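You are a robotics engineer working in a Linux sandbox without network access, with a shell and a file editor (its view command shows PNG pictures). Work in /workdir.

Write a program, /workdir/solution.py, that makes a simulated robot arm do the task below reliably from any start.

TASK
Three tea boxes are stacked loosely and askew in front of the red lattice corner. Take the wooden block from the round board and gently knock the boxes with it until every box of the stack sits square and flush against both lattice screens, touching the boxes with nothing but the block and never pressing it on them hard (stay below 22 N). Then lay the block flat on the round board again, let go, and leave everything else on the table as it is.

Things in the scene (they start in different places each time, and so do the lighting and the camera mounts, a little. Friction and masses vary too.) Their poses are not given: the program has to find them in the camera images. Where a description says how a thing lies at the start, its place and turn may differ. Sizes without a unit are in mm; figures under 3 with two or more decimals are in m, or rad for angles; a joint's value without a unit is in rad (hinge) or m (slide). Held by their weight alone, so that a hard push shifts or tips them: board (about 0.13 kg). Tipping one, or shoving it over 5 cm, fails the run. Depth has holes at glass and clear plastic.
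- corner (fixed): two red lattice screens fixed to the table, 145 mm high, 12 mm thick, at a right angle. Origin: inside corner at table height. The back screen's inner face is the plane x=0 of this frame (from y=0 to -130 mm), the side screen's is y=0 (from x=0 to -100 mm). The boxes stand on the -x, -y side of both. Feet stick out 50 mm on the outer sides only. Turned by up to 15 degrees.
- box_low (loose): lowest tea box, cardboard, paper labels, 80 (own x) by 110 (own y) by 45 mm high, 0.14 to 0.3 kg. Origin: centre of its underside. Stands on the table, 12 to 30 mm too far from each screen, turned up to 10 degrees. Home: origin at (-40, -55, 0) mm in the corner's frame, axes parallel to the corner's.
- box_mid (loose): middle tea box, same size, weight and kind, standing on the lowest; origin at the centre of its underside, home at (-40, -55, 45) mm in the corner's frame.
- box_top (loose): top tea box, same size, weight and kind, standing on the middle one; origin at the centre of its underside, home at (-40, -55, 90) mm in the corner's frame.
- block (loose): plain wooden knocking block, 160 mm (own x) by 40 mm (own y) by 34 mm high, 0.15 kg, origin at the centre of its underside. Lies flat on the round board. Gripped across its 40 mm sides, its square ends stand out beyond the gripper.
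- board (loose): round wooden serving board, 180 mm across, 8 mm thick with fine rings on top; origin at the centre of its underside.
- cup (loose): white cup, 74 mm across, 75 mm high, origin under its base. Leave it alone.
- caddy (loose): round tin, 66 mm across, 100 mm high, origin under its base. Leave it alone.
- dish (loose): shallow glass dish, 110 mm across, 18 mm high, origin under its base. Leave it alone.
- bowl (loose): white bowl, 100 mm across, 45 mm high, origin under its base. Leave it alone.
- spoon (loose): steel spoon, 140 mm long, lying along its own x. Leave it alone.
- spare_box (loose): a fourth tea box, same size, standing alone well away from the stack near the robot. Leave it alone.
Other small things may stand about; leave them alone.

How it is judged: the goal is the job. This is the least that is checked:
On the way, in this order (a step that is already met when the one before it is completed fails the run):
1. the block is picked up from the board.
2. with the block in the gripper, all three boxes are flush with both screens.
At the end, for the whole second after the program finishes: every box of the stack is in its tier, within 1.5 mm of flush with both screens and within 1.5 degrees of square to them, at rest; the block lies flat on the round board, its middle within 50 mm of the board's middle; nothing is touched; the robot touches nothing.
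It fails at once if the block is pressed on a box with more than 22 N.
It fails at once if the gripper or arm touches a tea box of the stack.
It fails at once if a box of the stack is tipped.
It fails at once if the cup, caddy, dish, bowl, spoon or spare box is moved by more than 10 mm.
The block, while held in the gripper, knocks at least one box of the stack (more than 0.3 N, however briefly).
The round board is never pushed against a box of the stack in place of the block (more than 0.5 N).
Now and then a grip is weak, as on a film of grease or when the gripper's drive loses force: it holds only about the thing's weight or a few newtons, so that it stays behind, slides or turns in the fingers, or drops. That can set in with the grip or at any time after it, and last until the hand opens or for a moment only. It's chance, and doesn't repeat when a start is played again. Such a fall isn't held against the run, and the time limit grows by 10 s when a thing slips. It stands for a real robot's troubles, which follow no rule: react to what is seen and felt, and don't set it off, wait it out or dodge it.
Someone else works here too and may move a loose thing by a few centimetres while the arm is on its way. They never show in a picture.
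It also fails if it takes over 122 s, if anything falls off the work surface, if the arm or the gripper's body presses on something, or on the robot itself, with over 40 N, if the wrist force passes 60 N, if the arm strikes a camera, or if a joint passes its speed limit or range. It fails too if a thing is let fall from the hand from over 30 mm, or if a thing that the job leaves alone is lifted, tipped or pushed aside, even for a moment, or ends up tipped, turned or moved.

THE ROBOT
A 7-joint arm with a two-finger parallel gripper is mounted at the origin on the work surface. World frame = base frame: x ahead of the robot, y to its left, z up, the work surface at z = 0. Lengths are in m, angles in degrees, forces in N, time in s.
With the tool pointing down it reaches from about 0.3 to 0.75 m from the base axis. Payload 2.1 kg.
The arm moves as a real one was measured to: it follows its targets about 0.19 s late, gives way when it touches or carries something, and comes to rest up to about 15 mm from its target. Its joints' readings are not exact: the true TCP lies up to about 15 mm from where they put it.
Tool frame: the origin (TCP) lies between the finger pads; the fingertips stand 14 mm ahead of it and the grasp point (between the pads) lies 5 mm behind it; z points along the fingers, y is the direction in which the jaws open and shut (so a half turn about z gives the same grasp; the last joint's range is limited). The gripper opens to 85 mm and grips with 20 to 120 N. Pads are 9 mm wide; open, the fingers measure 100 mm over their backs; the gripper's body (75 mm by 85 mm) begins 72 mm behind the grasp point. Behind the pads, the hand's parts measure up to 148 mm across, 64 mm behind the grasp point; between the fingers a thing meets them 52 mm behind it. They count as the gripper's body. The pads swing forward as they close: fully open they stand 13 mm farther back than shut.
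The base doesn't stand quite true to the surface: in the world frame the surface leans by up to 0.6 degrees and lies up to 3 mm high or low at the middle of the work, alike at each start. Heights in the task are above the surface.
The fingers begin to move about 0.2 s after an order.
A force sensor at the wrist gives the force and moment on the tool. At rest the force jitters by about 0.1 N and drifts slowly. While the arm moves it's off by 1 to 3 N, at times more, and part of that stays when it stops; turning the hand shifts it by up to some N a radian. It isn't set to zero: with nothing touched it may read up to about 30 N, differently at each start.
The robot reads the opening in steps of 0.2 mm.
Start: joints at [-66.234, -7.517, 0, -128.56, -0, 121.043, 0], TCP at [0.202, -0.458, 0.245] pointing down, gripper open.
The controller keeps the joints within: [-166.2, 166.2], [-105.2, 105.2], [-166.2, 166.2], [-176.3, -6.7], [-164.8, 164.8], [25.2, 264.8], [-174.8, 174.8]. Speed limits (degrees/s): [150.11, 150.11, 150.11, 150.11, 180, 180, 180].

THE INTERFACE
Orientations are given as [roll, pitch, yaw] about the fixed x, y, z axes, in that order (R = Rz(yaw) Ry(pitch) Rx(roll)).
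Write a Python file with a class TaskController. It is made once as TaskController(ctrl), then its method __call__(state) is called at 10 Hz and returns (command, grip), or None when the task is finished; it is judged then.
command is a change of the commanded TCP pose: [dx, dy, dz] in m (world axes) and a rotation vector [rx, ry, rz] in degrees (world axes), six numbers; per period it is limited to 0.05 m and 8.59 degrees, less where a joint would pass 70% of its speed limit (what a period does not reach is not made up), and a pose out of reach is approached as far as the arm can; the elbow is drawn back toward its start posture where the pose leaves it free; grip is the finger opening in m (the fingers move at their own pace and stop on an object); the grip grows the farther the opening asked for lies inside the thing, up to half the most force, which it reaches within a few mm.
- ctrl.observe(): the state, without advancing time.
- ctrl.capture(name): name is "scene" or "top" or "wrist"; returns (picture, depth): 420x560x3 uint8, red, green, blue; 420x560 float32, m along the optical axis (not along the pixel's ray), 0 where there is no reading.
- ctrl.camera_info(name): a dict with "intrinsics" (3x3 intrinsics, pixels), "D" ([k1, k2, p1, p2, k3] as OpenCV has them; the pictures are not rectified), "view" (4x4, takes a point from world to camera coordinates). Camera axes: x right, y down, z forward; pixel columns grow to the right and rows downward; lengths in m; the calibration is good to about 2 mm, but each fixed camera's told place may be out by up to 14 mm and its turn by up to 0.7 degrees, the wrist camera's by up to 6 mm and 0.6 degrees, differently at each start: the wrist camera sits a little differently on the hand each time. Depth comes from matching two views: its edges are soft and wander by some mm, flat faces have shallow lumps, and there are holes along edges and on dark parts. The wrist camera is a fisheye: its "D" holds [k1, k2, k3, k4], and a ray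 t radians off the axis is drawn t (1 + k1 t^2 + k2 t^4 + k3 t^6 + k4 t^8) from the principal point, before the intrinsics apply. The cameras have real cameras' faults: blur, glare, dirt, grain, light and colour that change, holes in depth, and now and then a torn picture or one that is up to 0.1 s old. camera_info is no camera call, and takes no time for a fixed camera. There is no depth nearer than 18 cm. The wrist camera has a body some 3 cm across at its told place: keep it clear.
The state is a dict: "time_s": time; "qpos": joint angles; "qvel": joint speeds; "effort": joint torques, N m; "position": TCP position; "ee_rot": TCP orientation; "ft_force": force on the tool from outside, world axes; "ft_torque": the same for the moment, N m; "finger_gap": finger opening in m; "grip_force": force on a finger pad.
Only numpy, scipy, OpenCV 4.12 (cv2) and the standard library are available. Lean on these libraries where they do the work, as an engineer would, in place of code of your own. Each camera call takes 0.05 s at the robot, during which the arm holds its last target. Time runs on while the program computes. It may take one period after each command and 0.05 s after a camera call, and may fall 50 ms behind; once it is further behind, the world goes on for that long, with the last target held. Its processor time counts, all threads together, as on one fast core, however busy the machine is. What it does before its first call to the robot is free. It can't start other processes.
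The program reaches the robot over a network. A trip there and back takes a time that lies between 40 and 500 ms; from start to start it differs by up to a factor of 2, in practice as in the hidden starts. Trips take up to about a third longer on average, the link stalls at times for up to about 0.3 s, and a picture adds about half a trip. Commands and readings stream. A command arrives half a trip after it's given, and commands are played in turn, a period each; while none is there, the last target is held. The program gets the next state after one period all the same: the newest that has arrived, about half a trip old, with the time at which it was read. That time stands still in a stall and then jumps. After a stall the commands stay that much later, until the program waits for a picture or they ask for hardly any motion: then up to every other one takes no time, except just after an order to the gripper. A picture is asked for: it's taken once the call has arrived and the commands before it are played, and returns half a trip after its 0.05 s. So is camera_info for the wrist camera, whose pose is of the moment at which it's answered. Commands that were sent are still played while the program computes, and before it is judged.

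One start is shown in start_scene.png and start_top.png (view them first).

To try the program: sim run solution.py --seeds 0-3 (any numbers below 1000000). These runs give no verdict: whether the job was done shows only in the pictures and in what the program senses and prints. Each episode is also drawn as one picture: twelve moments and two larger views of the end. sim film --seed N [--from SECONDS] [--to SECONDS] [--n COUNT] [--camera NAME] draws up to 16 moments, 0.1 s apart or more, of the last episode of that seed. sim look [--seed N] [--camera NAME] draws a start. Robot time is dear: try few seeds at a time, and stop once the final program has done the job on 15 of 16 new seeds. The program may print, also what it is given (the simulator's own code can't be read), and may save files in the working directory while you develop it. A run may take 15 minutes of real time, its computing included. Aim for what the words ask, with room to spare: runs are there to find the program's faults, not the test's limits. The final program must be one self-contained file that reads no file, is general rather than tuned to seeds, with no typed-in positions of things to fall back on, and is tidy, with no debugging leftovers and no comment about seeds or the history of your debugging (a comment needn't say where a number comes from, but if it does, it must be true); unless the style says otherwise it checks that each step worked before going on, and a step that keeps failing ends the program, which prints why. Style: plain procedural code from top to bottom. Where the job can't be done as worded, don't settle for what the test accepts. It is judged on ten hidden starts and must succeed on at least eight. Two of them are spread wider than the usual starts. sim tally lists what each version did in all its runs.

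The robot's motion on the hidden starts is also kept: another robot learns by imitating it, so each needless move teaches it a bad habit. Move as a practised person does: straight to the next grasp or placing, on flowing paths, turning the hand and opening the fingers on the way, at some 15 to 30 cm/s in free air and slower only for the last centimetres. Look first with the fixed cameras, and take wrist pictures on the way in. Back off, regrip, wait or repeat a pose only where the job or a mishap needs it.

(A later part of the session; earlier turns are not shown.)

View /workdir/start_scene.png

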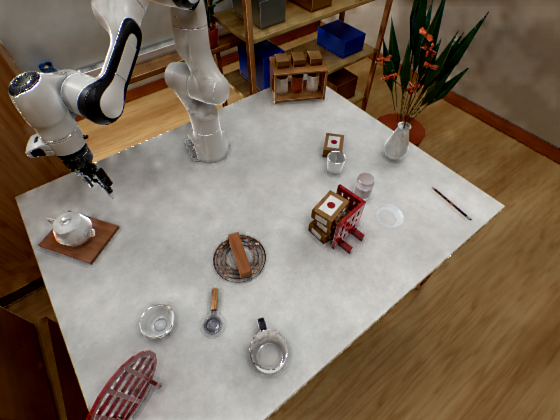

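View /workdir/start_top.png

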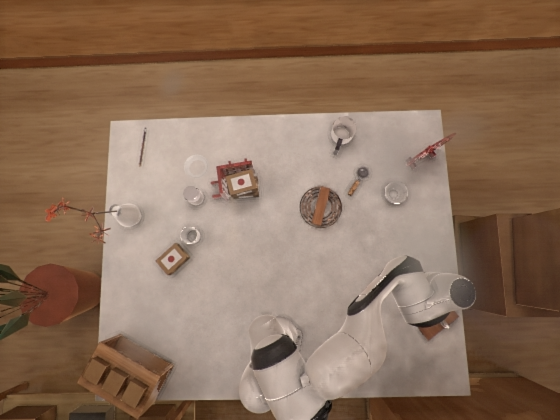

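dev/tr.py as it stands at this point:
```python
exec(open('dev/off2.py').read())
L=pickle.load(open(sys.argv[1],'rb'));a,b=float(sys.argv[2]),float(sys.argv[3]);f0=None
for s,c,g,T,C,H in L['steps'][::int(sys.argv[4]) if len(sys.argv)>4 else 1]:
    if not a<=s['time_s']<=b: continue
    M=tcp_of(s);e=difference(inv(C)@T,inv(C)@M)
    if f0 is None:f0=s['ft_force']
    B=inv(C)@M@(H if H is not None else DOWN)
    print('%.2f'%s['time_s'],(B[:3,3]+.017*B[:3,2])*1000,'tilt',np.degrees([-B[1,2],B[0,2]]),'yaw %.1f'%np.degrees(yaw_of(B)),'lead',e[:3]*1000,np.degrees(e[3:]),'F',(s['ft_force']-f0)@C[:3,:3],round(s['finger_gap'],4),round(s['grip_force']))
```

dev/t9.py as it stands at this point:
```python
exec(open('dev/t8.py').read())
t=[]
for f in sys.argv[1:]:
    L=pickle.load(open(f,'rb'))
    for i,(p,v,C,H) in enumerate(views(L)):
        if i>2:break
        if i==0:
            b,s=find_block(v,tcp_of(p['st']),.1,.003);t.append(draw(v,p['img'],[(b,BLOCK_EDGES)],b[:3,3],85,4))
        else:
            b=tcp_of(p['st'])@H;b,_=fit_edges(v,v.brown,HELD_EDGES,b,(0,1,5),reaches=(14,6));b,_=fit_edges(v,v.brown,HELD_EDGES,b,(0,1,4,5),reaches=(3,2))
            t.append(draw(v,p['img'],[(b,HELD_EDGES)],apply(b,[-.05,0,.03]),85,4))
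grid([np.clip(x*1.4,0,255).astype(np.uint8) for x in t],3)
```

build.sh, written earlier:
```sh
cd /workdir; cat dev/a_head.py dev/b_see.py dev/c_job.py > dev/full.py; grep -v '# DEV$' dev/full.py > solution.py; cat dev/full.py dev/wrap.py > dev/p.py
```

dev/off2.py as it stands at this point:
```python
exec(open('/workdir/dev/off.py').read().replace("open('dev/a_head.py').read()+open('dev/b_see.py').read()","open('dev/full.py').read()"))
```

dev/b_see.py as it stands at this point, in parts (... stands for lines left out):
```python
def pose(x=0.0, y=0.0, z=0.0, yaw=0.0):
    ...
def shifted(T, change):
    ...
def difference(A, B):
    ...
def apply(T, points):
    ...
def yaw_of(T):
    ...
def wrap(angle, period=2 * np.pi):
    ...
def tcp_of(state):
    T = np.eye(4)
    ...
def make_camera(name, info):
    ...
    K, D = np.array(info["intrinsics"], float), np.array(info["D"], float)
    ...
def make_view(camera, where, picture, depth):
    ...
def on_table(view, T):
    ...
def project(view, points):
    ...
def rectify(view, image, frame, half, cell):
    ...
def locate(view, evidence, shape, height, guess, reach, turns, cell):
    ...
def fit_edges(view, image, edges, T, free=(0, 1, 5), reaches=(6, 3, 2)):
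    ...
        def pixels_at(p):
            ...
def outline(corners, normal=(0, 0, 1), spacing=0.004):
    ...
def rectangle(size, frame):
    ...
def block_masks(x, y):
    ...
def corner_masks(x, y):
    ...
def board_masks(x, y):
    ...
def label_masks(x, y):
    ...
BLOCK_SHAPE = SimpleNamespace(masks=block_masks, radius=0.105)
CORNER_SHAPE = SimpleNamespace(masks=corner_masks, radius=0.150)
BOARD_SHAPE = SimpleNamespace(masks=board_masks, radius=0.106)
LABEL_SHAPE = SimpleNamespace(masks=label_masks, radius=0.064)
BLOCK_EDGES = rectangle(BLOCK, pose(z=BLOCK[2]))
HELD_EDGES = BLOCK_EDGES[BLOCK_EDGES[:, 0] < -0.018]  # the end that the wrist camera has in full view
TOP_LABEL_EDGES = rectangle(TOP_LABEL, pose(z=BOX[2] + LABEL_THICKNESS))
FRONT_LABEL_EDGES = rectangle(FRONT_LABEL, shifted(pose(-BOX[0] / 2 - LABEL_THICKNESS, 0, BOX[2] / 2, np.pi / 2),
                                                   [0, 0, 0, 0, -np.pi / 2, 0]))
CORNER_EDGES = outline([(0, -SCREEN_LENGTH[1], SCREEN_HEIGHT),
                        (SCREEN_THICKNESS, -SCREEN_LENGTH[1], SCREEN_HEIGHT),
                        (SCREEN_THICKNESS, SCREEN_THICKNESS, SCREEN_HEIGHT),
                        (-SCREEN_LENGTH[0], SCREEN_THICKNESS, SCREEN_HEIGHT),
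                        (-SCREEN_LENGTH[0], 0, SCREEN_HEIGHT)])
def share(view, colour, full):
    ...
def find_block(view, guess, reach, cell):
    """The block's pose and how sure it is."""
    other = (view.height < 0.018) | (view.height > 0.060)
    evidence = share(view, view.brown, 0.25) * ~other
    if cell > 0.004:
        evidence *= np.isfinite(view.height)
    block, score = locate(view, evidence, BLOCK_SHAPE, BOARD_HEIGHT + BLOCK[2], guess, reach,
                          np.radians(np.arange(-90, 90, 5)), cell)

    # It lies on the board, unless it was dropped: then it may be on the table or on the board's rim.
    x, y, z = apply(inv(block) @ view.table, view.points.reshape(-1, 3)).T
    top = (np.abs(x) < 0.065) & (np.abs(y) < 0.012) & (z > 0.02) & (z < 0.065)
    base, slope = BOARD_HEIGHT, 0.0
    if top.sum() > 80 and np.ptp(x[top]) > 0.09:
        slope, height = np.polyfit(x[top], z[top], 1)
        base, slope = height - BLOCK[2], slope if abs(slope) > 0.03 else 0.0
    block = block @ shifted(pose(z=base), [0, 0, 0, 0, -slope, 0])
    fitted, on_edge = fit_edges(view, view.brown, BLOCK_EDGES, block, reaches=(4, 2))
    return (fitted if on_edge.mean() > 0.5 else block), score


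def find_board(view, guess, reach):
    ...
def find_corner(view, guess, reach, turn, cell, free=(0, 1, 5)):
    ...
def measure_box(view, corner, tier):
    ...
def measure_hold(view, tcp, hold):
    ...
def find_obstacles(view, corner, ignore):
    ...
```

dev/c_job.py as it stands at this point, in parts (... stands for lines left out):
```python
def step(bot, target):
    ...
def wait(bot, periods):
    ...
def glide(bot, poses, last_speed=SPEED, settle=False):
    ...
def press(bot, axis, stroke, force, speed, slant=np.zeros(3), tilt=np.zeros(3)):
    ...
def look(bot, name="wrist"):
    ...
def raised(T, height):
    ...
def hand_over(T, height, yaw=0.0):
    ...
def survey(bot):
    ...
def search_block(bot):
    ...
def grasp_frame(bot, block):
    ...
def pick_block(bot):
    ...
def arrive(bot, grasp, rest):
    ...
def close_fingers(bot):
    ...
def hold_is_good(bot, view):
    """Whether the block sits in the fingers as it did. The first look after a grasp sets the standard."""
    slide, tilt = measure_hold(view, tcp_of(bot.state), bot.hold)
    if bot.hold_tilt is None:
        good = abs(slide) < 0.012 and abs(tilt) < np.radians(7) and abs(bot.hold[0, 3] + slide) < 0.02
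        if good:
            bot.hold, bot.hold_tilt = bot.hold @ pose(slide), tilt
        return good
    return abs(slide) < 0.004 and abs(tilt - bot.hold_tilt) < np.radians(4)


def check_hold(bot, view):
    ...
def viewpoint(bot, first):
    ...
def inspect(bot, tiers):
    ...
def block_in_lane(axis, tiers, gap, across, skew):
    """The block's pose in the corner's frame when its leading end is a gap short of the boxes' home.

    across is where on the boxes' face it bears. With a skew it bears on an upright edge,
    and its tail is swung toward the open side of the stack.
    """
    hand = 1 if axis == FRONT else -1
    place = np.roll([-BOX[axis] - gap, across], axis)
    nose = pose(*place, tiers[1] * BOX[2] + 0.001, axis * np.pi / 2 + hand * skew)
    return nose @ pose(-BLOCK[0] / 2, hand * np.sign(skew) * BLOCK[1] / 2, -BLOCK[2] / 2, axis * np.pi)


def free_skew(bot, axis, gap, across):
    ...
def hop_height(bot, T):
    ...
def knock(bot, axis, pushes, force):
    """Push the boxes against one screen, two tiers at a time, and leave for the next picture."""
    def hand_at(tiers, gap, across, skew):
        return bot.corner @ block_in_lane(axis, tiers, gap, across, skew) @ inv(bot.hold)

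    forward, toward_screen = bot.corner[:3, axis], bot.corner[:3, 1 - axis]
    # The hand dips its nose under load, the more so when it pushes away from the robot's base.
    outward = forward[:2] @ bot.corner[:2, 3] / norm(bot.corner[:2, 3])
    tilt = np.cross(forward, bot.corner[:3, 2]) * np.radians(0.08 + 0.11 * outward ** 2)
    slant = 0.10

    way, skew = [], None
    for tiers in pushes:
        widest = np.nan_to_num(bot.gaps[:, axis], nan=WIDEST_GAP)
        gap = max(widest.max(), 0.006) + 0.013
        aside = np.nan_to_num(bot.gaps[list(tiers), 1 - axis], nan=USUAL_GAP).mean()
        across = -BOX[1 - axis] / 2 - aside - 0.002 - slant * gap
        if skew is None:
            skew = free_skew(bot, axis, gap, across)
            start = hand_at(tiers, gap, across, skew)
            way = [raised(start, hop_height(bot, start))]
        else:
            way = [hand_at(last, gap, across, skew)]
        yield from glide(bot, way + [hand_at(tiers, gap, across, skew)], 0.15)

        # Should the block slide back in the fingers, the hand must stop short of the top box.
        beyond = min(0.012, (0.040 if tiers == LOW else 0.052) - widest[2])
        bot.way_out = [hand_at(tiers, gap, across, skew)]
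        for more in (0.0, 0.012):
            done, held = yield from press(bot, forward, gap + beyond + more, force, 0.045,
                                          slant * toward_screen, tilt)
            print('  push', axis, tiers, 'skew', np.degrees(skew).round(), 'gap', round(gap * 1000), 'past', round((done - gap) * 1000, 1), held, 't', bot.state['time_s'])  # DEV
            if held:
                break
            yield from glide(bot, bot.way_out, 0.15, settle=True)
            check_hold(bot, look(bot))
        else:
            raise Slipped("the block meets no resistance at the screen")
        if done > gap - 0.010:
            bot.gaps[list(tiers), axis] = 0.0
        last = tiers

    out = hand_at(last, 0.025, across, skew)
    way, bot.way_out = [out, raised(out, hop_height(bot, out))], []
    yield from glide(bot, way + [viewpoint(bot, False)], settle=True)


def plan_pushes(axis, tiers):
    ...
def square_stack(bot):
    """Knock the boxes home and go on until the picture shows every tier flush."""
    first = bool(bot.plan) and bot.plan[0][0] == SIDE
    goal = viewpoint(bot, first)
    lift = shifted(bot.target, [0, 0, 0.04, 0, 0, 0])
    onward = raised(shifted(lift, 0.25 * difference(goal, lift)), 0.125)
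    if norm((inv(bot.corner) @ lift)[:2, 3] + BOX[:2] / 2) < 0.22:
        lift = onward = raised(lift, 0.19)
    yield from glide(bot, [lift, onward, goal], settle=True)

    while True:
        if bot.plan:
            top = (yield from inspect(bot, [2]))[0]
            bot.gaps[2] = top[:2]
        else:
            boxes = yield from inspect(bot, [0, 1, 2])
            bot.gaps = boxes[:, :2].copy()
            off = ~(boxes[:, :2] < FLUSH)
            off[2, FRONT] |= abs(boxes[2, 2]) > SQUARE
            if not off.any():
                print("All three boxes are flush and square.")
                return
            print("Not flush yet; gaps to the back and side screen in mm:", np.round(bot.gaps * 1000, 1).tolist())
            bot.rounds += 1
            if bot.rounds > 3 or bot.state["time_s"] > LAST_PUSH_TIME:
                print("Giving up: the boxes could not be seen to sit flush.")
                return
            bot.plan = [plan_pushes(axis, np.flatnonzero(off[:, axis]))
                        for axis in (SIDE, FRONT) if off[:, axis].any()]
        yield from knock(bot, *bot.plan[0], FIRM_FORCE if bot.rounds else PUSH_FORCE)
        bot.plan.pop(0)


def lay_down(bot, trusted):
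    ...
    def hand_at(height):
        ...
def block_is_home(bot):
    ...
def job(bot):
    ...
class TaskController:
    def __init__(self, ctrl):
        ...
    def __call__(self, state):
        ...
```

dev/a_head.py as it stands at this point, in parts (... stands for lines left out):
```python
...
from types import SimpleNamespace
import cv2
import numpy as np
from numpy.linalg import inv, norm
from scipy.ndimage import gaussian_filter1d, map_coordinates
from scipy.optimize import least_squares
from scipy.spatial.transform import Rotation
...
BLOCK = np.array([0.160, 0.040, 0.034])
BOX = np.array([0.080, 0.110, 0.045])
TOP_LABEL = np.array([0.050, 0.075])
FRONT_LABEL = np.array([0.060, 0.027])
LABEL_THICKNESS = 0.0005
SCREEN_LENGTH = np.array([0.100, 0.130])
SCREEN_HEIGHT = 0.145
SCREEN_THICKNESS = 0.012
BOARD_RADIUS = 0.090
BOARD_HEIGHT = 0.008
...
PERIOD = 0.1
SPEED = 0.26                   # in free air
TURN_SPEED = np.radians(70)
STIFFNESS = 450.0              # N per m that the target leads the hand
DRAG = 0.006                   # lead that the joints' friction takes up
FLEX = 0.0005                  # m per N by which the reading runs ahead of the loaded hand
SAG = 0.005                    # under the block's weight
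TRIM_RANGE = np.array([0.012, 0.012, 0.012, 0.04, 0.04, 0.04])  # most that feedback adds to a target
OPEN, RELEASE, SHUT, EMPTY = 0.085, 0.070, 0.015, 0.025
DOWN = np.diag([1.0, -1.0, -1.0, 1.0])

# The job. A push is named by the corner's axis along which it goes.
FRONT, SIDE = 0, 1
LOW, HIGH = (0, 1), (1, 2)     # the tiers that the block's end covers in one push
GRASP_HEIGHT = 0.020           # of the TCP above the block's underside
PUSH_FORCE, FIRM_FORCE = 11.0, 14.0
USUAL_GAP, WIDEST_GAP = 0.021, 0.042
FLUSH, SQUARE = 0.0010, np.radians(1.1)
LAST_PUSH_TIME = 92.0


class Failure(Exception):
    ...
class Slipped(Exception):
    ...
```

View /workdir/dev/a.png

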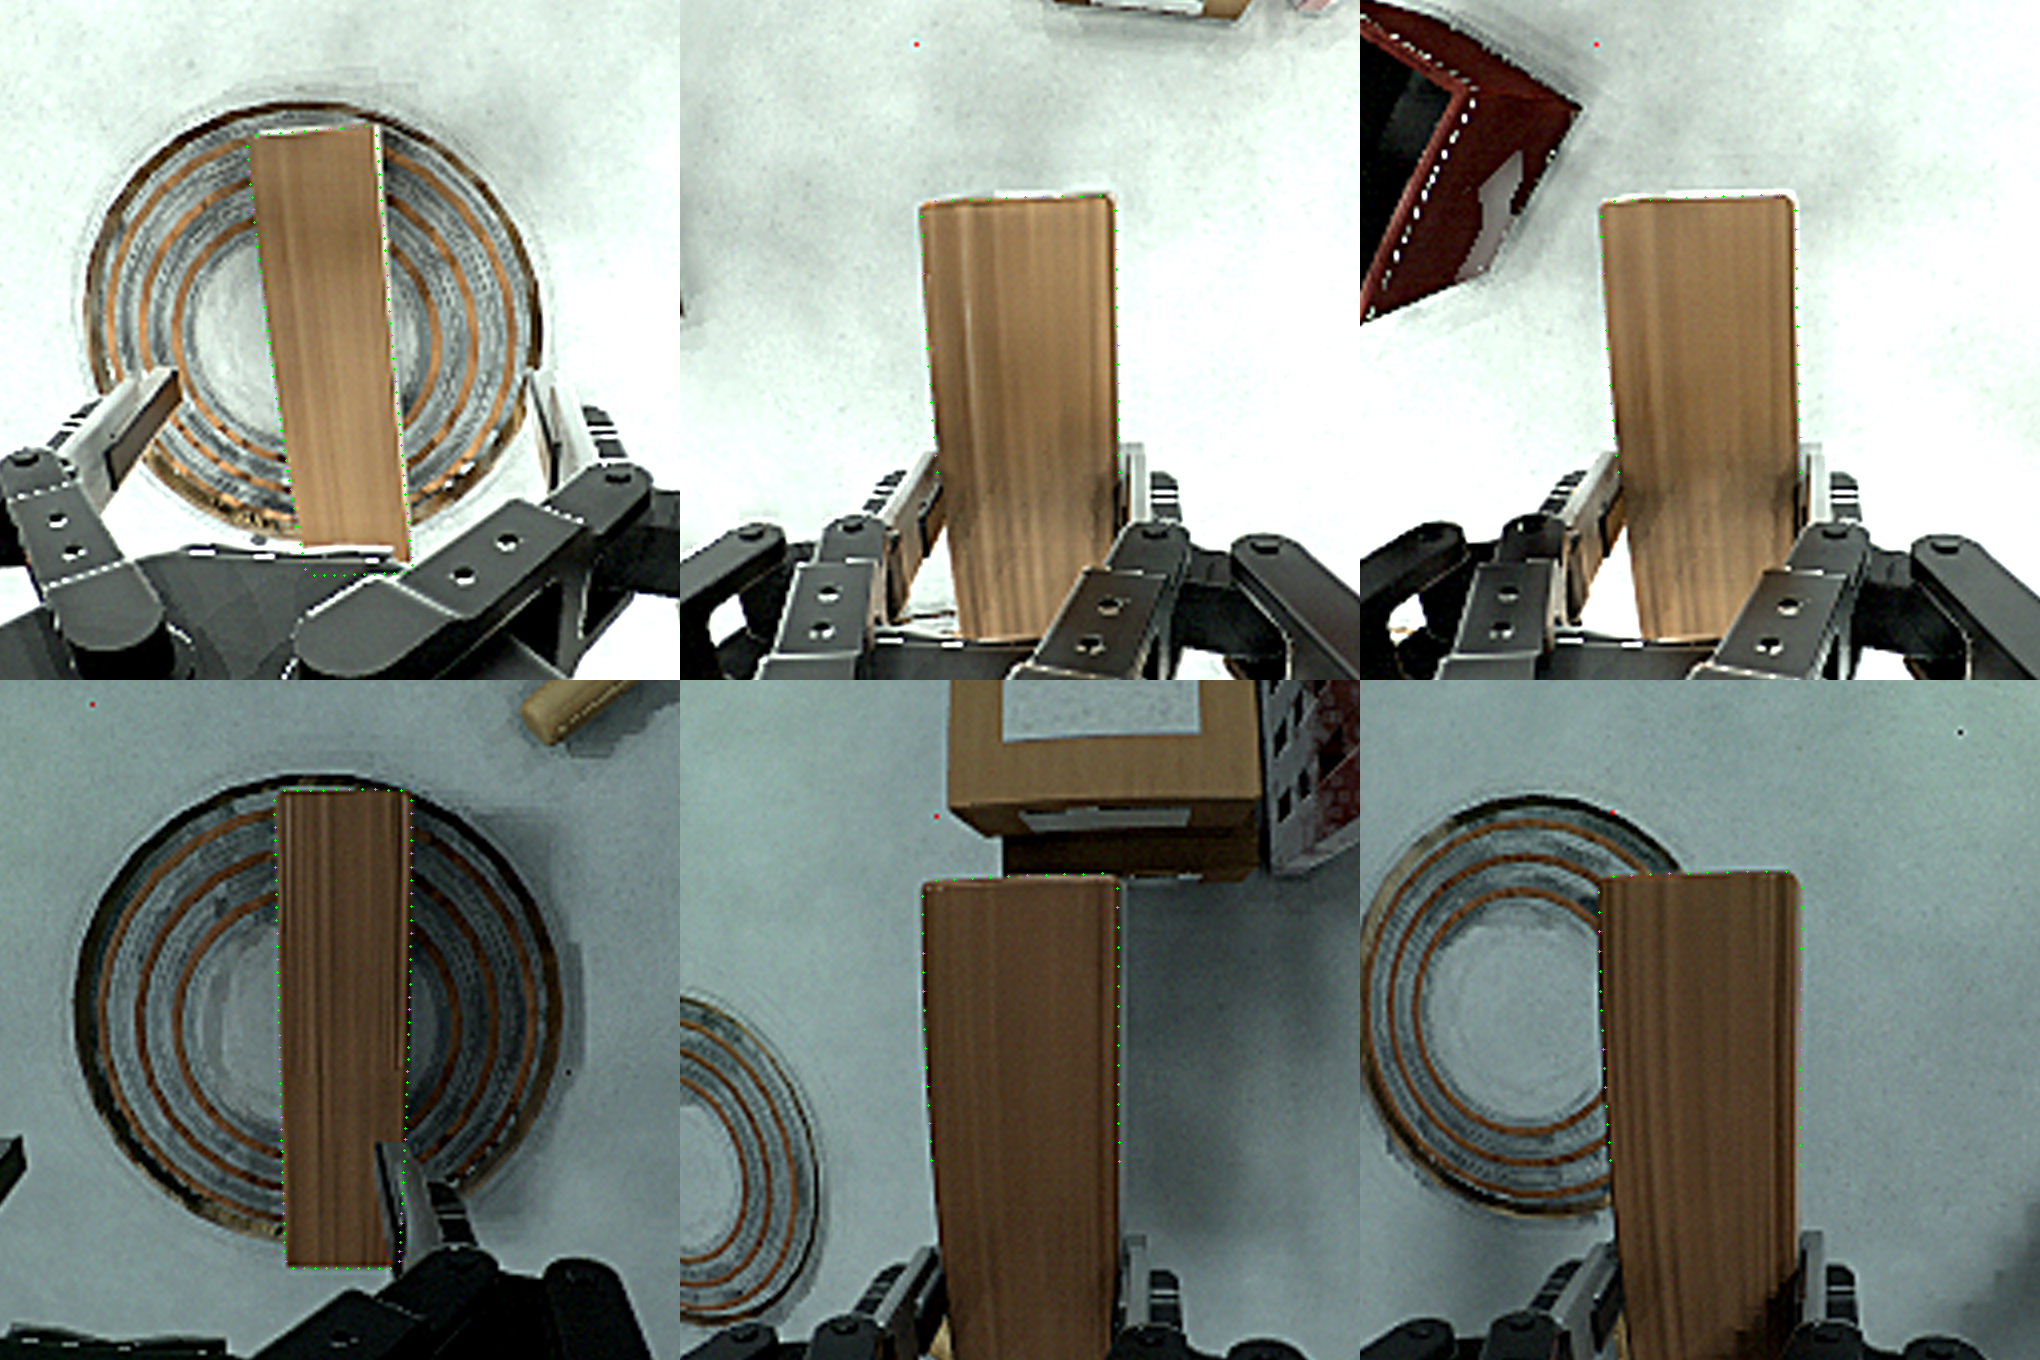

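```bash
cd /workdir; python3 - <<'E'
s=open('dev/b_see.py').read()
s=s.replace("BLOCK_EDGES, block, reaches=(4, 2))","BLOCK_EDGES, block, reaches=(12, 4, 2) if cell < 0.005 else (3, 2))")
open('dev/b_see.py','w').write(s)
s=open('dev/c_job.py').read()
s=s.replace("abs(tilt) < np.radians(7)","abs(tilt) < np.radians(9)").replace("< np.radians(4)","< np.radians(6.5)").replace("good = abs(slide) < 0.012","good = abs(slide) < 0.014").replace("return abs(slide) < 0.004","return abs(slide) < 0.005")
s=s.replace('''    return nose @ pose(-BLOCK[0] / 2,''','''    nose = nose @ shifted(np.eye(4), [0, 0, 0, 0, NOSE_DOWN[tiers], 0])
    return nose @ pose(-BLOCK[0] / 2,''')
s=s.replace("slant = 0.10","slant = 0.16 if axis == FRONT else 0.10")
s=s.replace('''                        for axis in (SIDE, FRONT) if off[:, axis].any()]
''','''                        for axis in (SIDE, FRONT) if off[:, axis].any()]
            if bot.rounds == 3:
                raise Slipped("the block may sit askew in the fingers")
''')
open('dev/c_job.py','w').write(s)
s=open('dev/a_head.py').read()
s=s.replace("GRASP_HEIGHT =","NOSE_DOWN = {LOW: np.radians(-1.5), HIGH: np.radians(0.2)}  # so that the outer tier is sure to be pressed\nGRASP_HEIGHT =")
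open('dev/a_head.py','w').write(s)
E
cat > dev/f.sh <<'E'
grep -v drawn | grep -vE "^ +(trip|corner|board|grasp)" | sed 's/(forces smoothed.*limit)//'
E
sh dev/build.sh; sim run dev/p.py --seeds 9,11,14,24,25,33,18,39 > dev/o.txt; sh dev/f.sh < dev/o.txt
```

```text
seed 9: ran (40.92 s, 0.12 s of it while the program computed)
  peaks : {'wrist_N': 13.76, 'joint_speed': 0.48}
  printed:
      block [ 310.5 -344.6   10. ] 0.87 moved [ -7. -19.] t 3.0333
      boxes [[29.79, 15.48, 5.22]]
      hold [-0.6  3.7 -0. ] [ 0.  -2.4  1.5] 1.0 True
      push 1 (1, 2) skew 0.0 gap 55 past 0.5 True t 11.8333
      push 1 (0, 1) skew 0.0 gap 55 past 1.7 True t 15.8167
      boxes [[34.63, 0.98, 0.81]]
      hold [ 1.8  3.7 -0. ] [ 0.  -3.3  1.6] 1.0 True
      push 0 (0, 1) skew 0.0 gap 55 past -1.3 True t 22.3833
      push 0 (1, 2) skew 0.0 gap 48 past -1.2 True t 25.775
      boxes [[-0.01, 1.04, 0.63], [0.01, 0.35, 0.32], [0.62, 0.8, 0.14]]
      hold [ 1.8  3.8 -0. ] [ 0.  -3.2  1.6] 1.0 True
    Not flush yet; gaps to the back and side screen in mm: [[-0.0, 1.0], [0.0, 0.3], [0.6, 0.8]]
      push 1 (0, 1) skew 0.0 gap 19 past -10.1 True t 30.55
      boxes [[-0.16, 0.29, 0.67], [-0.12, 0.09, 0.48], [0.41, 0.54, 0.03]]
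      hold [ 1.6  3.9 -0. ] [ 0.  -2.9  1.6] 0.95 True
    All three boxes are flush and square.
      hold [2.  4.3 0. ] [ 0.1 -3.7  2.1] 0.82 True
      down -2.7 True t 37.6583
      home 5 0.9 0.57 t 39.4083
    The block is back on its board.
    LOG /workdir/logs/14762_20167.pkl
seed 11: ran (34.99 s)
  peaks : {'wrist_N': 12.49, 'joint_speed': 0.41}
  printed:
      block [ 554.5 -258.3    9.5] 0.89 moved [24. -8.] t 3.7167
      boxes [[17.97, 25.41, 5.4]]
      hold [ 5.8  2.8 -0. ] [-0.  -3.1  0. ] 0.95 True
      push 1 (1, 2) skew 0.0 gap 55 past -0.6 True t 12.05
      push 1 (0, 1) skew 0.0 gap 55 past 0.5 True t 15.85
      boxes [[11.06, 0.81, 0.08]]
      hold [ 2.3  2.9 -0. ] [-0.  -4.3  0.2] 1.0 True
      push 0 (0, 1) skew 0.0 gap 55 past -2.7 True t 22.2667
      push 0 (1, 2) skew 0.0 gap 24 past -2.1 True t 25.1667
      boxes [[-0.13, 0.27, 0.1], [-0.23, 0.03, 0.52], [0.52, 0.52, -0.03]]
      hold [ 2.2  2.9 -0. ] [ 0.  -4.1  0.1] 1.0 True
    All three boxes are flush and square.
      hold [1.9 2.6 0. ] [-0.  -3.5 -0.3] 0.9 True
      down -0.3 True t 31.7167
      home 3 0.91 0.64 t 33.5417
    The block is back on its board.
    LOG /workdir/logs/14756_20170.pkl
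seed 14: ran (37.38 s, 0.11 s of it while the program computed)
  peaks : {'wrist_N': 13.16, 'joint_speed': 0.47}
  printed:
      block [ 442.7 -351.4   11.6] 0.92 moved [  7. -23.] t 2.9917
      boxes [[18.13, 17.11, 0.18]]
      hold [ 3.5  2.  -0. ] [ 0.  -5.9  0.8] 0.92 True
      push 1 (1, 2) skew 0.0 gap 55 past -1.6 True t 10.3
      push 1 (0, 1) skew 0.0 gap 55 past -5.4 True t 13.7167
      boxes [[23.58, 1.2, -0.51]]
      hold [ 2.2  2.3 -0. ] [-0.  -4.3  0.4] 1.0 True
      push 0 (0, 1) skew 0.0 gap 55 past -1.3 True t 20.0333
      push 0 (1, 2) skew 0.0 gap 37 past -0.0 True t 23.1333
      boxes [[-0.08, 1.72, 0.49], [0.16, 0.41, 0.27], [0.74, 0.47, 0.02]]
      hold [ 2.3  2.3 -0. ] [ 0.  -4.4  0.5] 1.0 True
    Not flush yet; gaps to the back and side screen in mm: [[-0.1, 1.7], [0.2, 0.4], [0.7, 0.5]]
      push 1 (0, 1) skew 0.0 gap 19 past -7.3 True t 28.2083
      boxes [[-0.0, 0.37, 0.5], [0.05, 0.17, 0.42], [0.64, 0.49, 0.04]]
      hold [ 2.3  2.3 -0. ] [-0.  -4.6  0.5] 1.0 True
    All three boxes are flush and square.
      hold [ 2.1  2.8 -0. ] [ 0.  -3.7  0.8] 0.92 True
      down -3.1 True t 34.175
      home 3 0.88 0.62 t 35.9083
    The block is back on its board.
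    LOG /workdir/logs/14763_20168.pkl
seed 24: ran (47.74 s, 0.18 s of it while the program computed)
  peaks : {'wrist_N': 12.87, 'joint_speed': 0.46}
  printed:
      block [ 444.8 -326.3    8.7] 0.76 moved [ -0. -27.] t 3.1333
      boxes [[12.96, 29.83, 2.06]]
      hold [-0.  -2.5 -0. ] [-0.   1.7  1. ] 0.6 False
      hold [ 0.  -2.5 -0. ] [-0.   1.7  1. ] 0.6 False
    At 8.1 s the block is out of place in the fingers; gripping it anew.
      down -2.6 True t 12.9417
      block [ 452.7 -338.8    8.3] 0.89 moved [ -3. -12.] t 15.1667
      boxes [[12.79, 29.56, 2.0]]
      hold [ 1.3 -2.7  0. ] [-0.   2.6  0.6] 0.98 True
      push 1 (1, 2) skew 0.0 gap 55 past -1.1 True t 22.5083
      push 1 (0, 1) skew 0.0 gap 55 past 0.7 True t 26.8
      boxes [[9.03, 1.23, 0.85]]
      hold [-1.4 -2.5  0. ] [-0.   2.2  0.8] 0.95 True
      push 0 (0, 1) skew 35.0 gap 55 past 5.2 True t 34.3583
      push 0 (1, 2) skew 35.0 gap 22 past 5.1 True t 37.6583
      boxes [[-0.51, 0.32, -0.27], [-0.56, 0.21, 0.29], [0.37, 0.8, -0.07]]
      hold [-1.6 -2.5  0. ] [-0.   2.4  0.7] 1.0 True
    All three boxes are flush and square.
      hold [-2.1 -2.7  0. ] [-0.   3.2  0.5] 0.85 True
      down -1.2 True t 44.5167
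      home 9 0.89 0.61 t 46.2333
    The block is back on its board.
    LOG /workdir/logs/14769_20169.pkl
seed 25: ran (35.93 s, 0.25 s of it while the program computed)
  peaks : {'wrist_N': 12.35, 'joint_speed': 0.42}
  printed:
      block [ 507.9 -366.9    9.9] 0.9 moved [ 16. -14.] t 3.3833
      boxes [[23.6, 16.21, 0.66]]
      hold [ 3.2 -3.   0. ] [ 0.  -1.2  0.6] 1.0 True
      push 1 (1, 2) skew 0.0 gap 55 past -1.5 True t 11.575
      push 1 (0, 1) skew 0.0 gap 55 past -0.5 True t 15.675
      boxes [[17.49, 0.74, 0.22]]
      hold [ 0.5 -2.8 -0. ] [ 0.  -1.   0.7] 0.98 True
      push 0 (0, 1) skew 0.0 gap 55 past 4.9 True t 22.5417
      push 0 (1, 2) skew 0.0 gap 30 past 3.7 True t 26.2417
      boxes [[-0.98, 0.07, -0.11], [-0.84, 0.08, 0.31], [0.12, 0.32, -0.02]]
      hold [ 0.7 -2.7  0. ] [ 0.  -1.3  0.8] 1.0 True
    All three boxes are flush and square.
      hold [ 0.7 -2.8  0. ] [ 0.  -1.4  0.7] 0.98 True
      down -3.8 True t 32.6333
      home 5 0.89 0.69 t 34.425
    The block is back on its board.
    LOG /workdir/logs/14799_21648.pkl
seed 33: ran (40.28 s, 0.1 s of it while the program computed)
  peaks : {'wrist_N': 14.32, 'joint_speed': 0.45}
  printed:
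      block [ 439.3 -326.9    9.2] 0.84 moved [  4. -10.] t 3.2667
      boxes [[28.93, 22.82, 4.67]]
      hold [ 3.4  0.2 -0. ] [-0.  -4.3 -0.5] 1.0 True
      push 1 (1, 2) skew 0.0 gap 55 past -6.5 True t 11.1417
      push 1 (0, 1) skew 0.0 gap 55 past -4.2 True t 14.85
      boxes [[21.64, 0.5, -0.02]]
      hold [ 1.7  0.6 -0. ] [-0.  -3.7 -0.3] 1.0 True
      push 0 (0, 1) skew -12.0 gap 55 past -3.4 True t 21.8
      push 0 (1, 2) skew -12.0 gap 35 past -2.9 True t 24.9
      boxes [[0.45, 1.69, 1.33], [0.33, 0.76, -0.32], [0.57, 0.57, -0.11]]
      hold [ 1.6  0.5 -0. ] [-0.  -3.6 -0.3] 1.0 True
    Not flush yet; gaps to the back and side screen in mm: [[0.4, 1.7], [0.3, 0.8], [0.6, 0.6]]
      push 1 (0, 1) skew 0.0 gap 19 past -3.2 True t 30.1417
      boxes [[-0.29, -0.04, 1.07], [-0.23, 0.29, -0.21], [0.3, 0.29, -0.04]]
      hold [ 1.7  0.5 -0. ] [-0.  -3.6 -0.3] 1.0 True
    All three boxes are flush and square.
      hold [1.9 0.3 0. ] [-0.  -3.8 -0.3] 0.82 True
      down -2.1 True t 36.9333
      home 2 0.86 0.6 t 38.775
    The block is back on its board.
    LOG /workdir/logs/14812_21941.pkl
seed 18: ran (38.96 s, 0.43 s of it while the program computed)
  peaks : {'wrist_N': 13.93, 'joint_speed': 0.41}
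  printed:
      block [ 476.6 -259.3   15. ] 0.61 moved [  2. -18.] t 3.5583
      boxes [[13.39, 14.36, -8.65]]
      hold [ 1.4  1.5 -0. ] [-0.  -3.6 -0.2] 0.98 True
      push 1 (1, 2) skew 0.0 gap 55 past -0.5 True t 11.3333
      push 1 (0, 1) skew 0.0 gap 55 past 1.2 True t 15.1333
      boxes [[1.17, 1.16, -0.66]]
      hold [ 1.5  2.  -0. ] [-0.  -3.2  0.2] 0.98 True
      push 0 (0, 1) skew 0.0 gap 55 past -1.0 True t 21.6417
      push 0 (1, 2) skew 0.0 gap 19 past -0.4 True t 24.2417
      boxes [[-0.68, 0.42, -0.02], [-0.3, 0.26, 0.19], [0.57, 1.19, -0.19]]
      hold [ 1.6  1.7 -0. ] [-0.  -3.4 -0. ] 0.92 True
    Not flush yet; gaps to the back and side screen in mm: [[-0.7, 0.4], [-0.3, 0.3], [0.6, 1.2]]
      push 1 (1, 2) skew 0.0 gap 19 past -8.6 True t 29.4417
      boxes [[-0.29, 0.56, 0.19], [-0.04, 0.5, 0.16], [0.7, 0.64, 0.1]]
      hold [ 1.4  2.  -0. ] [-0.  -2.8  0.2] 1.0 True
    All three boxes are flush and square.
      hold [2.1 0.7 0. ] [-0.  -3.8 -0.9] 0.8 True
      down -2.2 True t 35.7
      home 3 0.91 0.64 t 37.45
    The block is back on its board.
    LOG /workdir/logs/14813_21971.pkl
seed 39: ran (32.37 s, 0.34 s of it while the program computed)
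  peaks : {'wrist_N': 12.32, 'joint_speed': 0.39}
  printed:
      block [ 539.2 -184.5   10.4] 0.9 moved [ 3. -2.] t 3.5583
      boxes [[25.91, 26.12, -0.27]]
      hold [-0.1  3.2 -0. ] [ 0.  -1.6 -0.2] 0.95 True
      push 1 (1, 2) skew 0.0 gap 55 past -0.5 True t 10.925
      push 1 (0, 1) skew 0.0 gap 55 past 0.4 True t 14.625
      boxes [[21.66, 0.69, -0.12]]
      hold [ 1.   3.5 -0. ] [-0. -2.  0.] 1.0 True
      push 0 (0, 1) skew 0.0 gap 55 past -1.8 True t 20.275
      push 0 (1, 2) skew 0.0 gap 35 past -2.1 True t 23.175
      boxes [[-0.3, 0.16, 0.06], [-0.39, 0.24, 0.3], [0.38, 0.29, -0.11]]
      hold [1.1 3.4 0. ] [-0.  -2.2 -0.1] 1.0 True
    All three boxes are flush and square.
      hold [1.  3.4 0. ] [-0.  -2.1  0. ] 0.92 True
      down -1.8 True t 29.2583
      home 3 0.92 0.63 t 30.875
    The block is back on its board.
    LOG /workdir/logs/14807_22341.pkl
8 run
```

```bash
cd /workdir; python3 dev/tr.py logs/14763_20168.pkl 12.3 14.6; python3 dev/tr.py logs/14763_20168.pkl 18.2 20.8 2; echo;python3 dev/tr.py logs/14762_20167.pkl 14.3 16.6 2;  python3 dev/tr.py logs/14762_20167.pkl 20.2 23 2; python3 dev/t9.py logs/14769_20169.pkl logs/14813_21971.pkl; sim film --seed 24 --from 30 --to 39 --n 12 --camera scene
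```

View /workdir/dev/a.png

```text
12.32 [ -70.  -225.5   44.6] tilt [1.1 1.3] yaw -88.8 lead [ 9.2 27.4  5.4] [ 0.6 -2.  -1.5] F [0. 0. 0.] 0.0376 62
12.42 [ -67.7 -222.3   44.6] tilt [1.2 1.2] yaw -88.7 lead [ 7.3 28.7  5.4] [ 0.5 -1.9 -1.7] F [-0.2 -0.3 -0.2] 0.0376 62
12.52 [ -65.5 -218.5   44.2] tilt [1.2 1. ] yaw -88.7 lead [ 5.5 29.4  5.9] [ 0.5 -1.9 -1.9] F [ 0.4 -0.4  0.3] 0.0376 62
12.62 [ -63.6 -214.3   43.1] tilt [1.2 0.9] yaw -88.7 lead [ 3.9 29.7  7.1] [ 0.5 -1.8 -1.9] F [-0.2 -0.1  0.2] 0.0376 62
12.72 [ -62.  -209.9   41.8] tilt [1.3 0.8] yaw -88.7 lead [ 2.5 29.8  8.7] [ 0.5 -1.8 -2. ] F [ 0.2  0.1 -0.4] 0.0376 62
12.81 [ -60.9 -205.9   40.8] tilt [1.3 0.7] yaw -88.8 lead [ 1.5 30.3 10. ] [ 0.5 -1.8 -2. ] F [ 0.1 -0.2 -0.2] 0.0376 62
12.91 [ -60.  -201.6   40.1] tilt [1.3 0.6] yaw -88.9 lead [ 0.7 29.5 11.1] [ 0.4 -1.7 -2. ] F [-0.1  0.6 -0.2] 0.0376 62
13.01 [ -59.4 -197.2   40. ] tilt [1.4 0.5] yaw -89.0 lead [ 0.1 25.1 11.5] [ 0.4 -1.7 -2. ] F [-0.2  0.7 -0.6] 0.0376 62
13.11 [ -58.7 -193.1   40.3] tilt [1.3 0.4] yaw -89.1 lead [-0.5 25.5 11.6] [ 0.9 -1.6 -2. ] F [-1.4 -5.6  0.4] 0.0376 62
13.21 [ -58.5 -193.    41.1] tilt [1.2 0.1] yaw -89.2 lead [-1.  29.9 11.1] [ 1.  -1.3 -2. ] F [-0.3 -4.2 -1.3] 0.0376 62
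13.32 [ -58.7 -192.8   41.3] tilt [ 1.  -0.2] yaw -89.3 lead [-1.2 30.3 11.2] [ 1.3 -1.  -1.8] F [-1.1 -5.9 -0.8] 0.0376 62
13.41 [ -58.8 -192.7   41.7] tilt [ 0.9 -0.3] yaw -89.4 lead [-1.4 30.3 11. ] [ 1.5 -0.8 -1.8] F [-1.  -6.4 -1.6] 0.0376 62
13.51 [ -59.  -192.6   42. ] tilt [ 0.9 -0.5] yaw -89.5 lead [-1.5 30.3 11. ] [ 1.6 -0.6 -1.7] F [-1.  -7.  -1.5] 0.0376 62
13.62 [ -59.7 -191.8   42. ] tilt [ 0.9 -0.4] yaw -89.5 lead [-1.  30.3 11.2] [ 1.8 -0.6 -1.7] F [-1.4 -8.9 -1.6] 0.0376 62
13.72 [ -60.8 -190.9   42.1] tilt [ 0.9 -0.4] yaw -89.5 lead [-0.3 26.6 10.9] [ 1.7 -0.6 -1.7] F [-1.4 -9.5 -1.8] 0.0376 62
13.82 [ -62.3 -189.7   42. ] tilt [ 1.  -0.3] yaw -89.5 lead [-0.1 16.8 10.3] [ 1.5 -0.5 -1.5] F [-1.9 -8.1 -2.3] 0.0376 62
13.92 [ -63.4 -188.6   41.9] tilt [ 1.  -0.2] yaw -89.5 lead [-3.1  1.4 10.6] [ 1.1 -0.3 -0.5] F [-1.9 -8.1 -2.2] 0.0376 62
14.01 [ -64.  -188.1   41.9] tilt [ 1.  -0.2] yaw -89.5 lead [-11.  -13.4  13.6] [ 0.7 -0.1  2.1] F [-1.8 -7.7 -1.8] 0.0376 62
14.11 [ -64.5 -187.7   41.9] tilt [ 1.  -0.2] yaw -89.5 lead [-24.9 -22.   21.5] [0.3 0.  6.7] F [-1.7 -7.2 -2.2] 0.0376 62
14.21 [ -64.5 -187.8   41.9] tilt [ 1.  -0.1] yaw -89.5 lead [-43.1 -23.9  32.9] [-0.  -0.  12.9] F [-1.4 -5.6 -2.2] 0.0376 62
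14.32 [ -64.8 -188.3   41.9] tilt [ 1.  -0.1] yaw -89.5 lead [-63.1 -22.   46.2] [-0.3 -0.1 19.9] F [ 0.4 -1.6 -1.3] 0.0376 62
14.41 [ -65.3 -189.4   42. ] tilt [ 1.  -0.1] yaw -89.4 lead [-82.8 -19.2  59.3] [-0.5 -0.1 26.7] F [ 0.7  0.7 -0.3] 0.0376 62
14.50 [ -67.5 -194.    43. ] tilt [ 1.  -0.2] yaw -88.1 lead [-99.1 -13.1  70.6] [-0.7 -0.2 31.7] F [-0.1  1.6 -0.8] 0.0376 62
18.23 [-210.4  -59.6   48. ] tilt [ 0.8 -1.3] yaw -0.1 lead [28.9 -3.6  0.5] [-1.  -0.3  0.2] F [0. 0. 0.] 0.0376 62
18.44 [-201.   -58.8   49.3] tilt [ 0.7 -1.7] yaw 0.3 lead [28.6 -3.7 -1.6] [-1.   0.2 -0.3] F [-0.3 -0.4 -0.1] 0.0376 62
18.63 [-193.6  -59.3   48.9] tilt [ 0.6 -1.9] yaw 0.5 lead [30.1 -2.5 -2. ] [-1.   0.4 -0.5] F [-0.1  0.5  0.2] 0.0376 62
18.84 [-183.7  -59.3   48.1] tilt [ 0.4 -2.2] yaw 0.5 lead [29.3 -1.2 -1.9] [-0.9  0.8 -0.6] F [-0.2 -0.1  0.5] 0.0376 62
19.03 [-177.8  -58.8   46.2] tilt [ 0.4 -2. ] yaw 0.3 lead [30.5 -1.  -0.4] [-0.9  0.  -0.5] F [-3.8 -0.6  0.8] 0.0376 62
19.24 [-172.1  -59.    44.9] tilt [ 0.3 -1.7] yaw 0.2 lead [30.5  0.1  0.7] [-0.9 -0.1 -0.4] F [-3.2 -0.9  1.1] 0.0376 62
19.44 [-162.9  -58.3   44.7] tilt [ 0.2 -1.9] yaw 0.0 lead [27.5  0.9  0.8] [-0.9  0.2 -0.3] F [-2.9 -1.   1.3] 0.0376 62
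19.63 [-158.2  -57.3   43.4] tilt [ 0.3 -1.8] yaw 0.1 lead [29.1  0.8  2.2] [-1.  -0.2 -0.3] F [-5.1 -0.   1.6] 0.0376 62
19.83 [-156.7  -56.4   42.6] tilt [ 0.3 -1.3] yaw 0.0 lead [30.5  0.2  3.1] [-1.1 -1.2 -0.3] F [-7.4 -0.6  2.4] 0.0376 62
20.03 [-156.5  -56.1   42.3] tilt [ 0.3 -0.7] yaw -0.1 lead [27.5 -0.4  3.6] [-1.1 -2.1 -0.2] F [-10.2  -0.8   4.1] 0.0376 63
20.23 [-154.4  -55.1   41.9] tilt [ 0.3 -0.7] yaw -0.0 lead [ 0.3 -4.   5.6] [-0.8 -1.6 -0.1] F [-11.2  -1.4   4. ] 0.0376 63
20.44 [-154.4  -55.1   41.3] tilt [ 0.3 -0.6] yaw 0.0 lead [-33.   -7.5  16.5] [-0.4 -0.7 -0. ] F [-10.5  -0.2   4.1] 0.0376 63
20.63 [-154.8  -55.3   41.1] tilt [ 0.3 -0.6] yaw -0.0 lead [-41.8  -8.2  39.6] [-0.3  0.2  0. ] F [-3.8  0.7  1.4] 0.0376 62

14.33 [ -67.9 -205.    46.5] tilt [1.1 0.6] yaw -88.8 lead [12.4 29.4  3. ] [ 1.  -1.6 -2. ] F [0. 0. 0.] 0.0376 62
14.53 [ -65.5 -196.2   47. ] tilt [1.2 0.5] yaw -89.0 lead [11.2 24.1  2.2] [ 1.  -1.5 -2. ] F [ 0.2  0.2 -0.1] 0.0376 62
14.73 [ -64.2 -193.4   47.2] tilt [1.1 0.3] yaw -89.1 lead [10.4 30.3  1.6] [ 1.4 -1.4 -2. ] F [-1.2 -4.9  0.1] 0.0376 63
14.93 [ -63.6 -192.1   47.3] tilt [1.1 0.2] yaw -89.3 lead [10.  30.3  1.1] [ 1.5 -1.3 -1.9] F [-1.5 -6.1  0.1] 0.0376 63
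15.12 [ -63.2 -189.6   47.1] tilt [1.1 0.2] yaw -89.4 lead [ 9.9 30.3  1. ] [ 1.7 -1.4 -2. ] F [-1.9 -6.8  0.1] 0.0376 63
15.32 [ -62.8 -185.    46.6] tilt [1.1 0.3] yaw -89.4 lead [ 9.9 29.9  1.2] [ 1.7 -1.5 -2.1] F [-2.6 -7.1 -0.2] 0.0376 63
15.53 [ -62.7 -184.4   46.4] tilt [1.1 0.3] yaw -89.5 lead [10.  30.3  1.1] [ 1.8 -1.5 -2.1] F [-2.6 -7.7  0.5] 0.0376 63
15.73 [ -62.7 -184.1   46.4] tilt [1.1 0.3] yaw -89.5 lead [10.1 30.3  1. ] [ 2.1 -1.6 -2.1] F [-2.8 -9.4  0.6] 0.0376 63
15.93 [ -62.7 -184.    46.4] tilt [1.  0.3] yaw -89.6 lead [ 7.1 19.1  1.2] [ 1.8 -1.4 -1.7] F [-2.8 -9.3  0.9] 0.0376 63
16.12 [ -62.6 -184.    46.4] tilt [1.  0.3] yaw -89.6 lead [ -7.1 -11.9   6.1] [ 0.9 -0.7  1.2] F [-2.9 -9.7  1. ] 0.0376 63
16.33 [ -62.7 -184.2   46.3] tilt [1.  0.3] yaw -89.7 lead [-38.3 -26.1  24.5] [ 0.1 -0.5 10.9] F [-2.2 -6.9  0.6] 0.0376 63
16.53 [ -63.5 -185.4   45.8] tilt [1.1 0.4] yaw -89.8 lead [-77.8 -21.8  51.7] [-0.4 -0.7 24.7] F [-0.4  0.7 -0.1] 0.0376 62
20.38 [-185.9  -62.6   46.7] tilt [ 0.5 -1.7] yaw -1.2 lead [30.5  1.7  0. ] [-1.  -0.4  1.7] F [0. 0. 0.] 0.0376 62
20.58 [-179.   -61.7   45.4] tilt [ 0.4 -1.7] yaw -1.0 lead [30.5  2.   1.1] [-1.  -0.3  1.7] F [ 0.2 -0.2 -0.1] 0.0376 62
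20.78 [-171.1  -60.9   44.7] tilt [ 0.3 -1.7] yaw -0.9 lead [28.9  2.6  1.8] [-1.  -0.3  1.7] F [-0.1 -0.9 -0.4] 0.0376 62
20.99 [-165.6  -60.    43.6] tilt [ 0.2 -1.7] yaw -0.8 lead [23.8  2.8  3. ] [-0.9 -0.3  1.6] F [-0.3 -1.5 -0.5] 0.0376 62
21.19 [-159.   -59.3   43.5] tilt [ 0.1 -1.7] yaw -0.7 lead [16.4  2.6  3.3] [-0.9 -0.3  1.5] F [ 0.1 -0.7 -1.3] 0.0376 62
21.38 [-157.1  -58.1   42.6] tilt [-0.  -1.3] yaw -0.5 lead [22.1  2.4  4.4] [-0.7 -1.2  1.4] F [-2.8 -0.7  0.4] 0.0376 63
21.58 [-157.1  -57.8   42.2] tilt [-0.2 -1.2] yaw -0.4 lead [19.7  2.1  5.3] [-0.5 -1.2  1.3] F [-1.9 -0.7  0.2] 0.0376 62
21.79 [-156.9  -57.7   42.1] tilt [-0.3 -1.2] yaw -0.3 lead [25.5  2.1  5.7] [-0.4 -1.7  1.2] F [-4.3 -0.7  0.9] 0.0376 62
21.99 [-156.9  -57.8   42.1] tilt [-0.4 -1. ] yaw -0.2 lead [25.9  2.1  6.1] [-0.2 -1.9  1.1] F [-4.2 -0.6  0.9] 0.0376 63
22.18 [-156.8  -57.8   42.1] tilt [-0.5 -1. ] yaw -0.2 lead [27.7  2.2  6.5] [-0.  -2.1  1. ] F [-4.9 -0.3  1.1] 0.0376 62
22.38 [-156.7  -57.9   42.2] tilt [-0.6 -0.9] yaw -0.1 lead [27.6  1.9  6.7] [ 0.1 -2.5  0.9] F [-6.8 -0.3  1.3] 0.0376 63
22.58 [-156.7  -57.9   42.2] tilt [-0.7 -0.9] yaw -0.1 lead [ 1.8 -1.1  6.7] [ 0.4 -1.9  0.7] F [-6.5 -0.4  1.3] 0.0376 63
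22.78 [-156.6  -57.9   42.2] tilt [-0.7 -0.9] yaw -0.1 lead [-36.9  -5.6  12.6] [ 0.6 -0.7  0.2] F [-8.3  0.3  2.1] 0.0376 63
22.99 [-157.   -58.1   41.9] tilt [-0.8 -0.9] yaw -0.1 lead [-50.1  -7.1  33.9] [0.8 0.3 0.1] F [-2.3  0.7  0.7] 0.0376 63
picture: /workdir/pics/part_0_24.png
```

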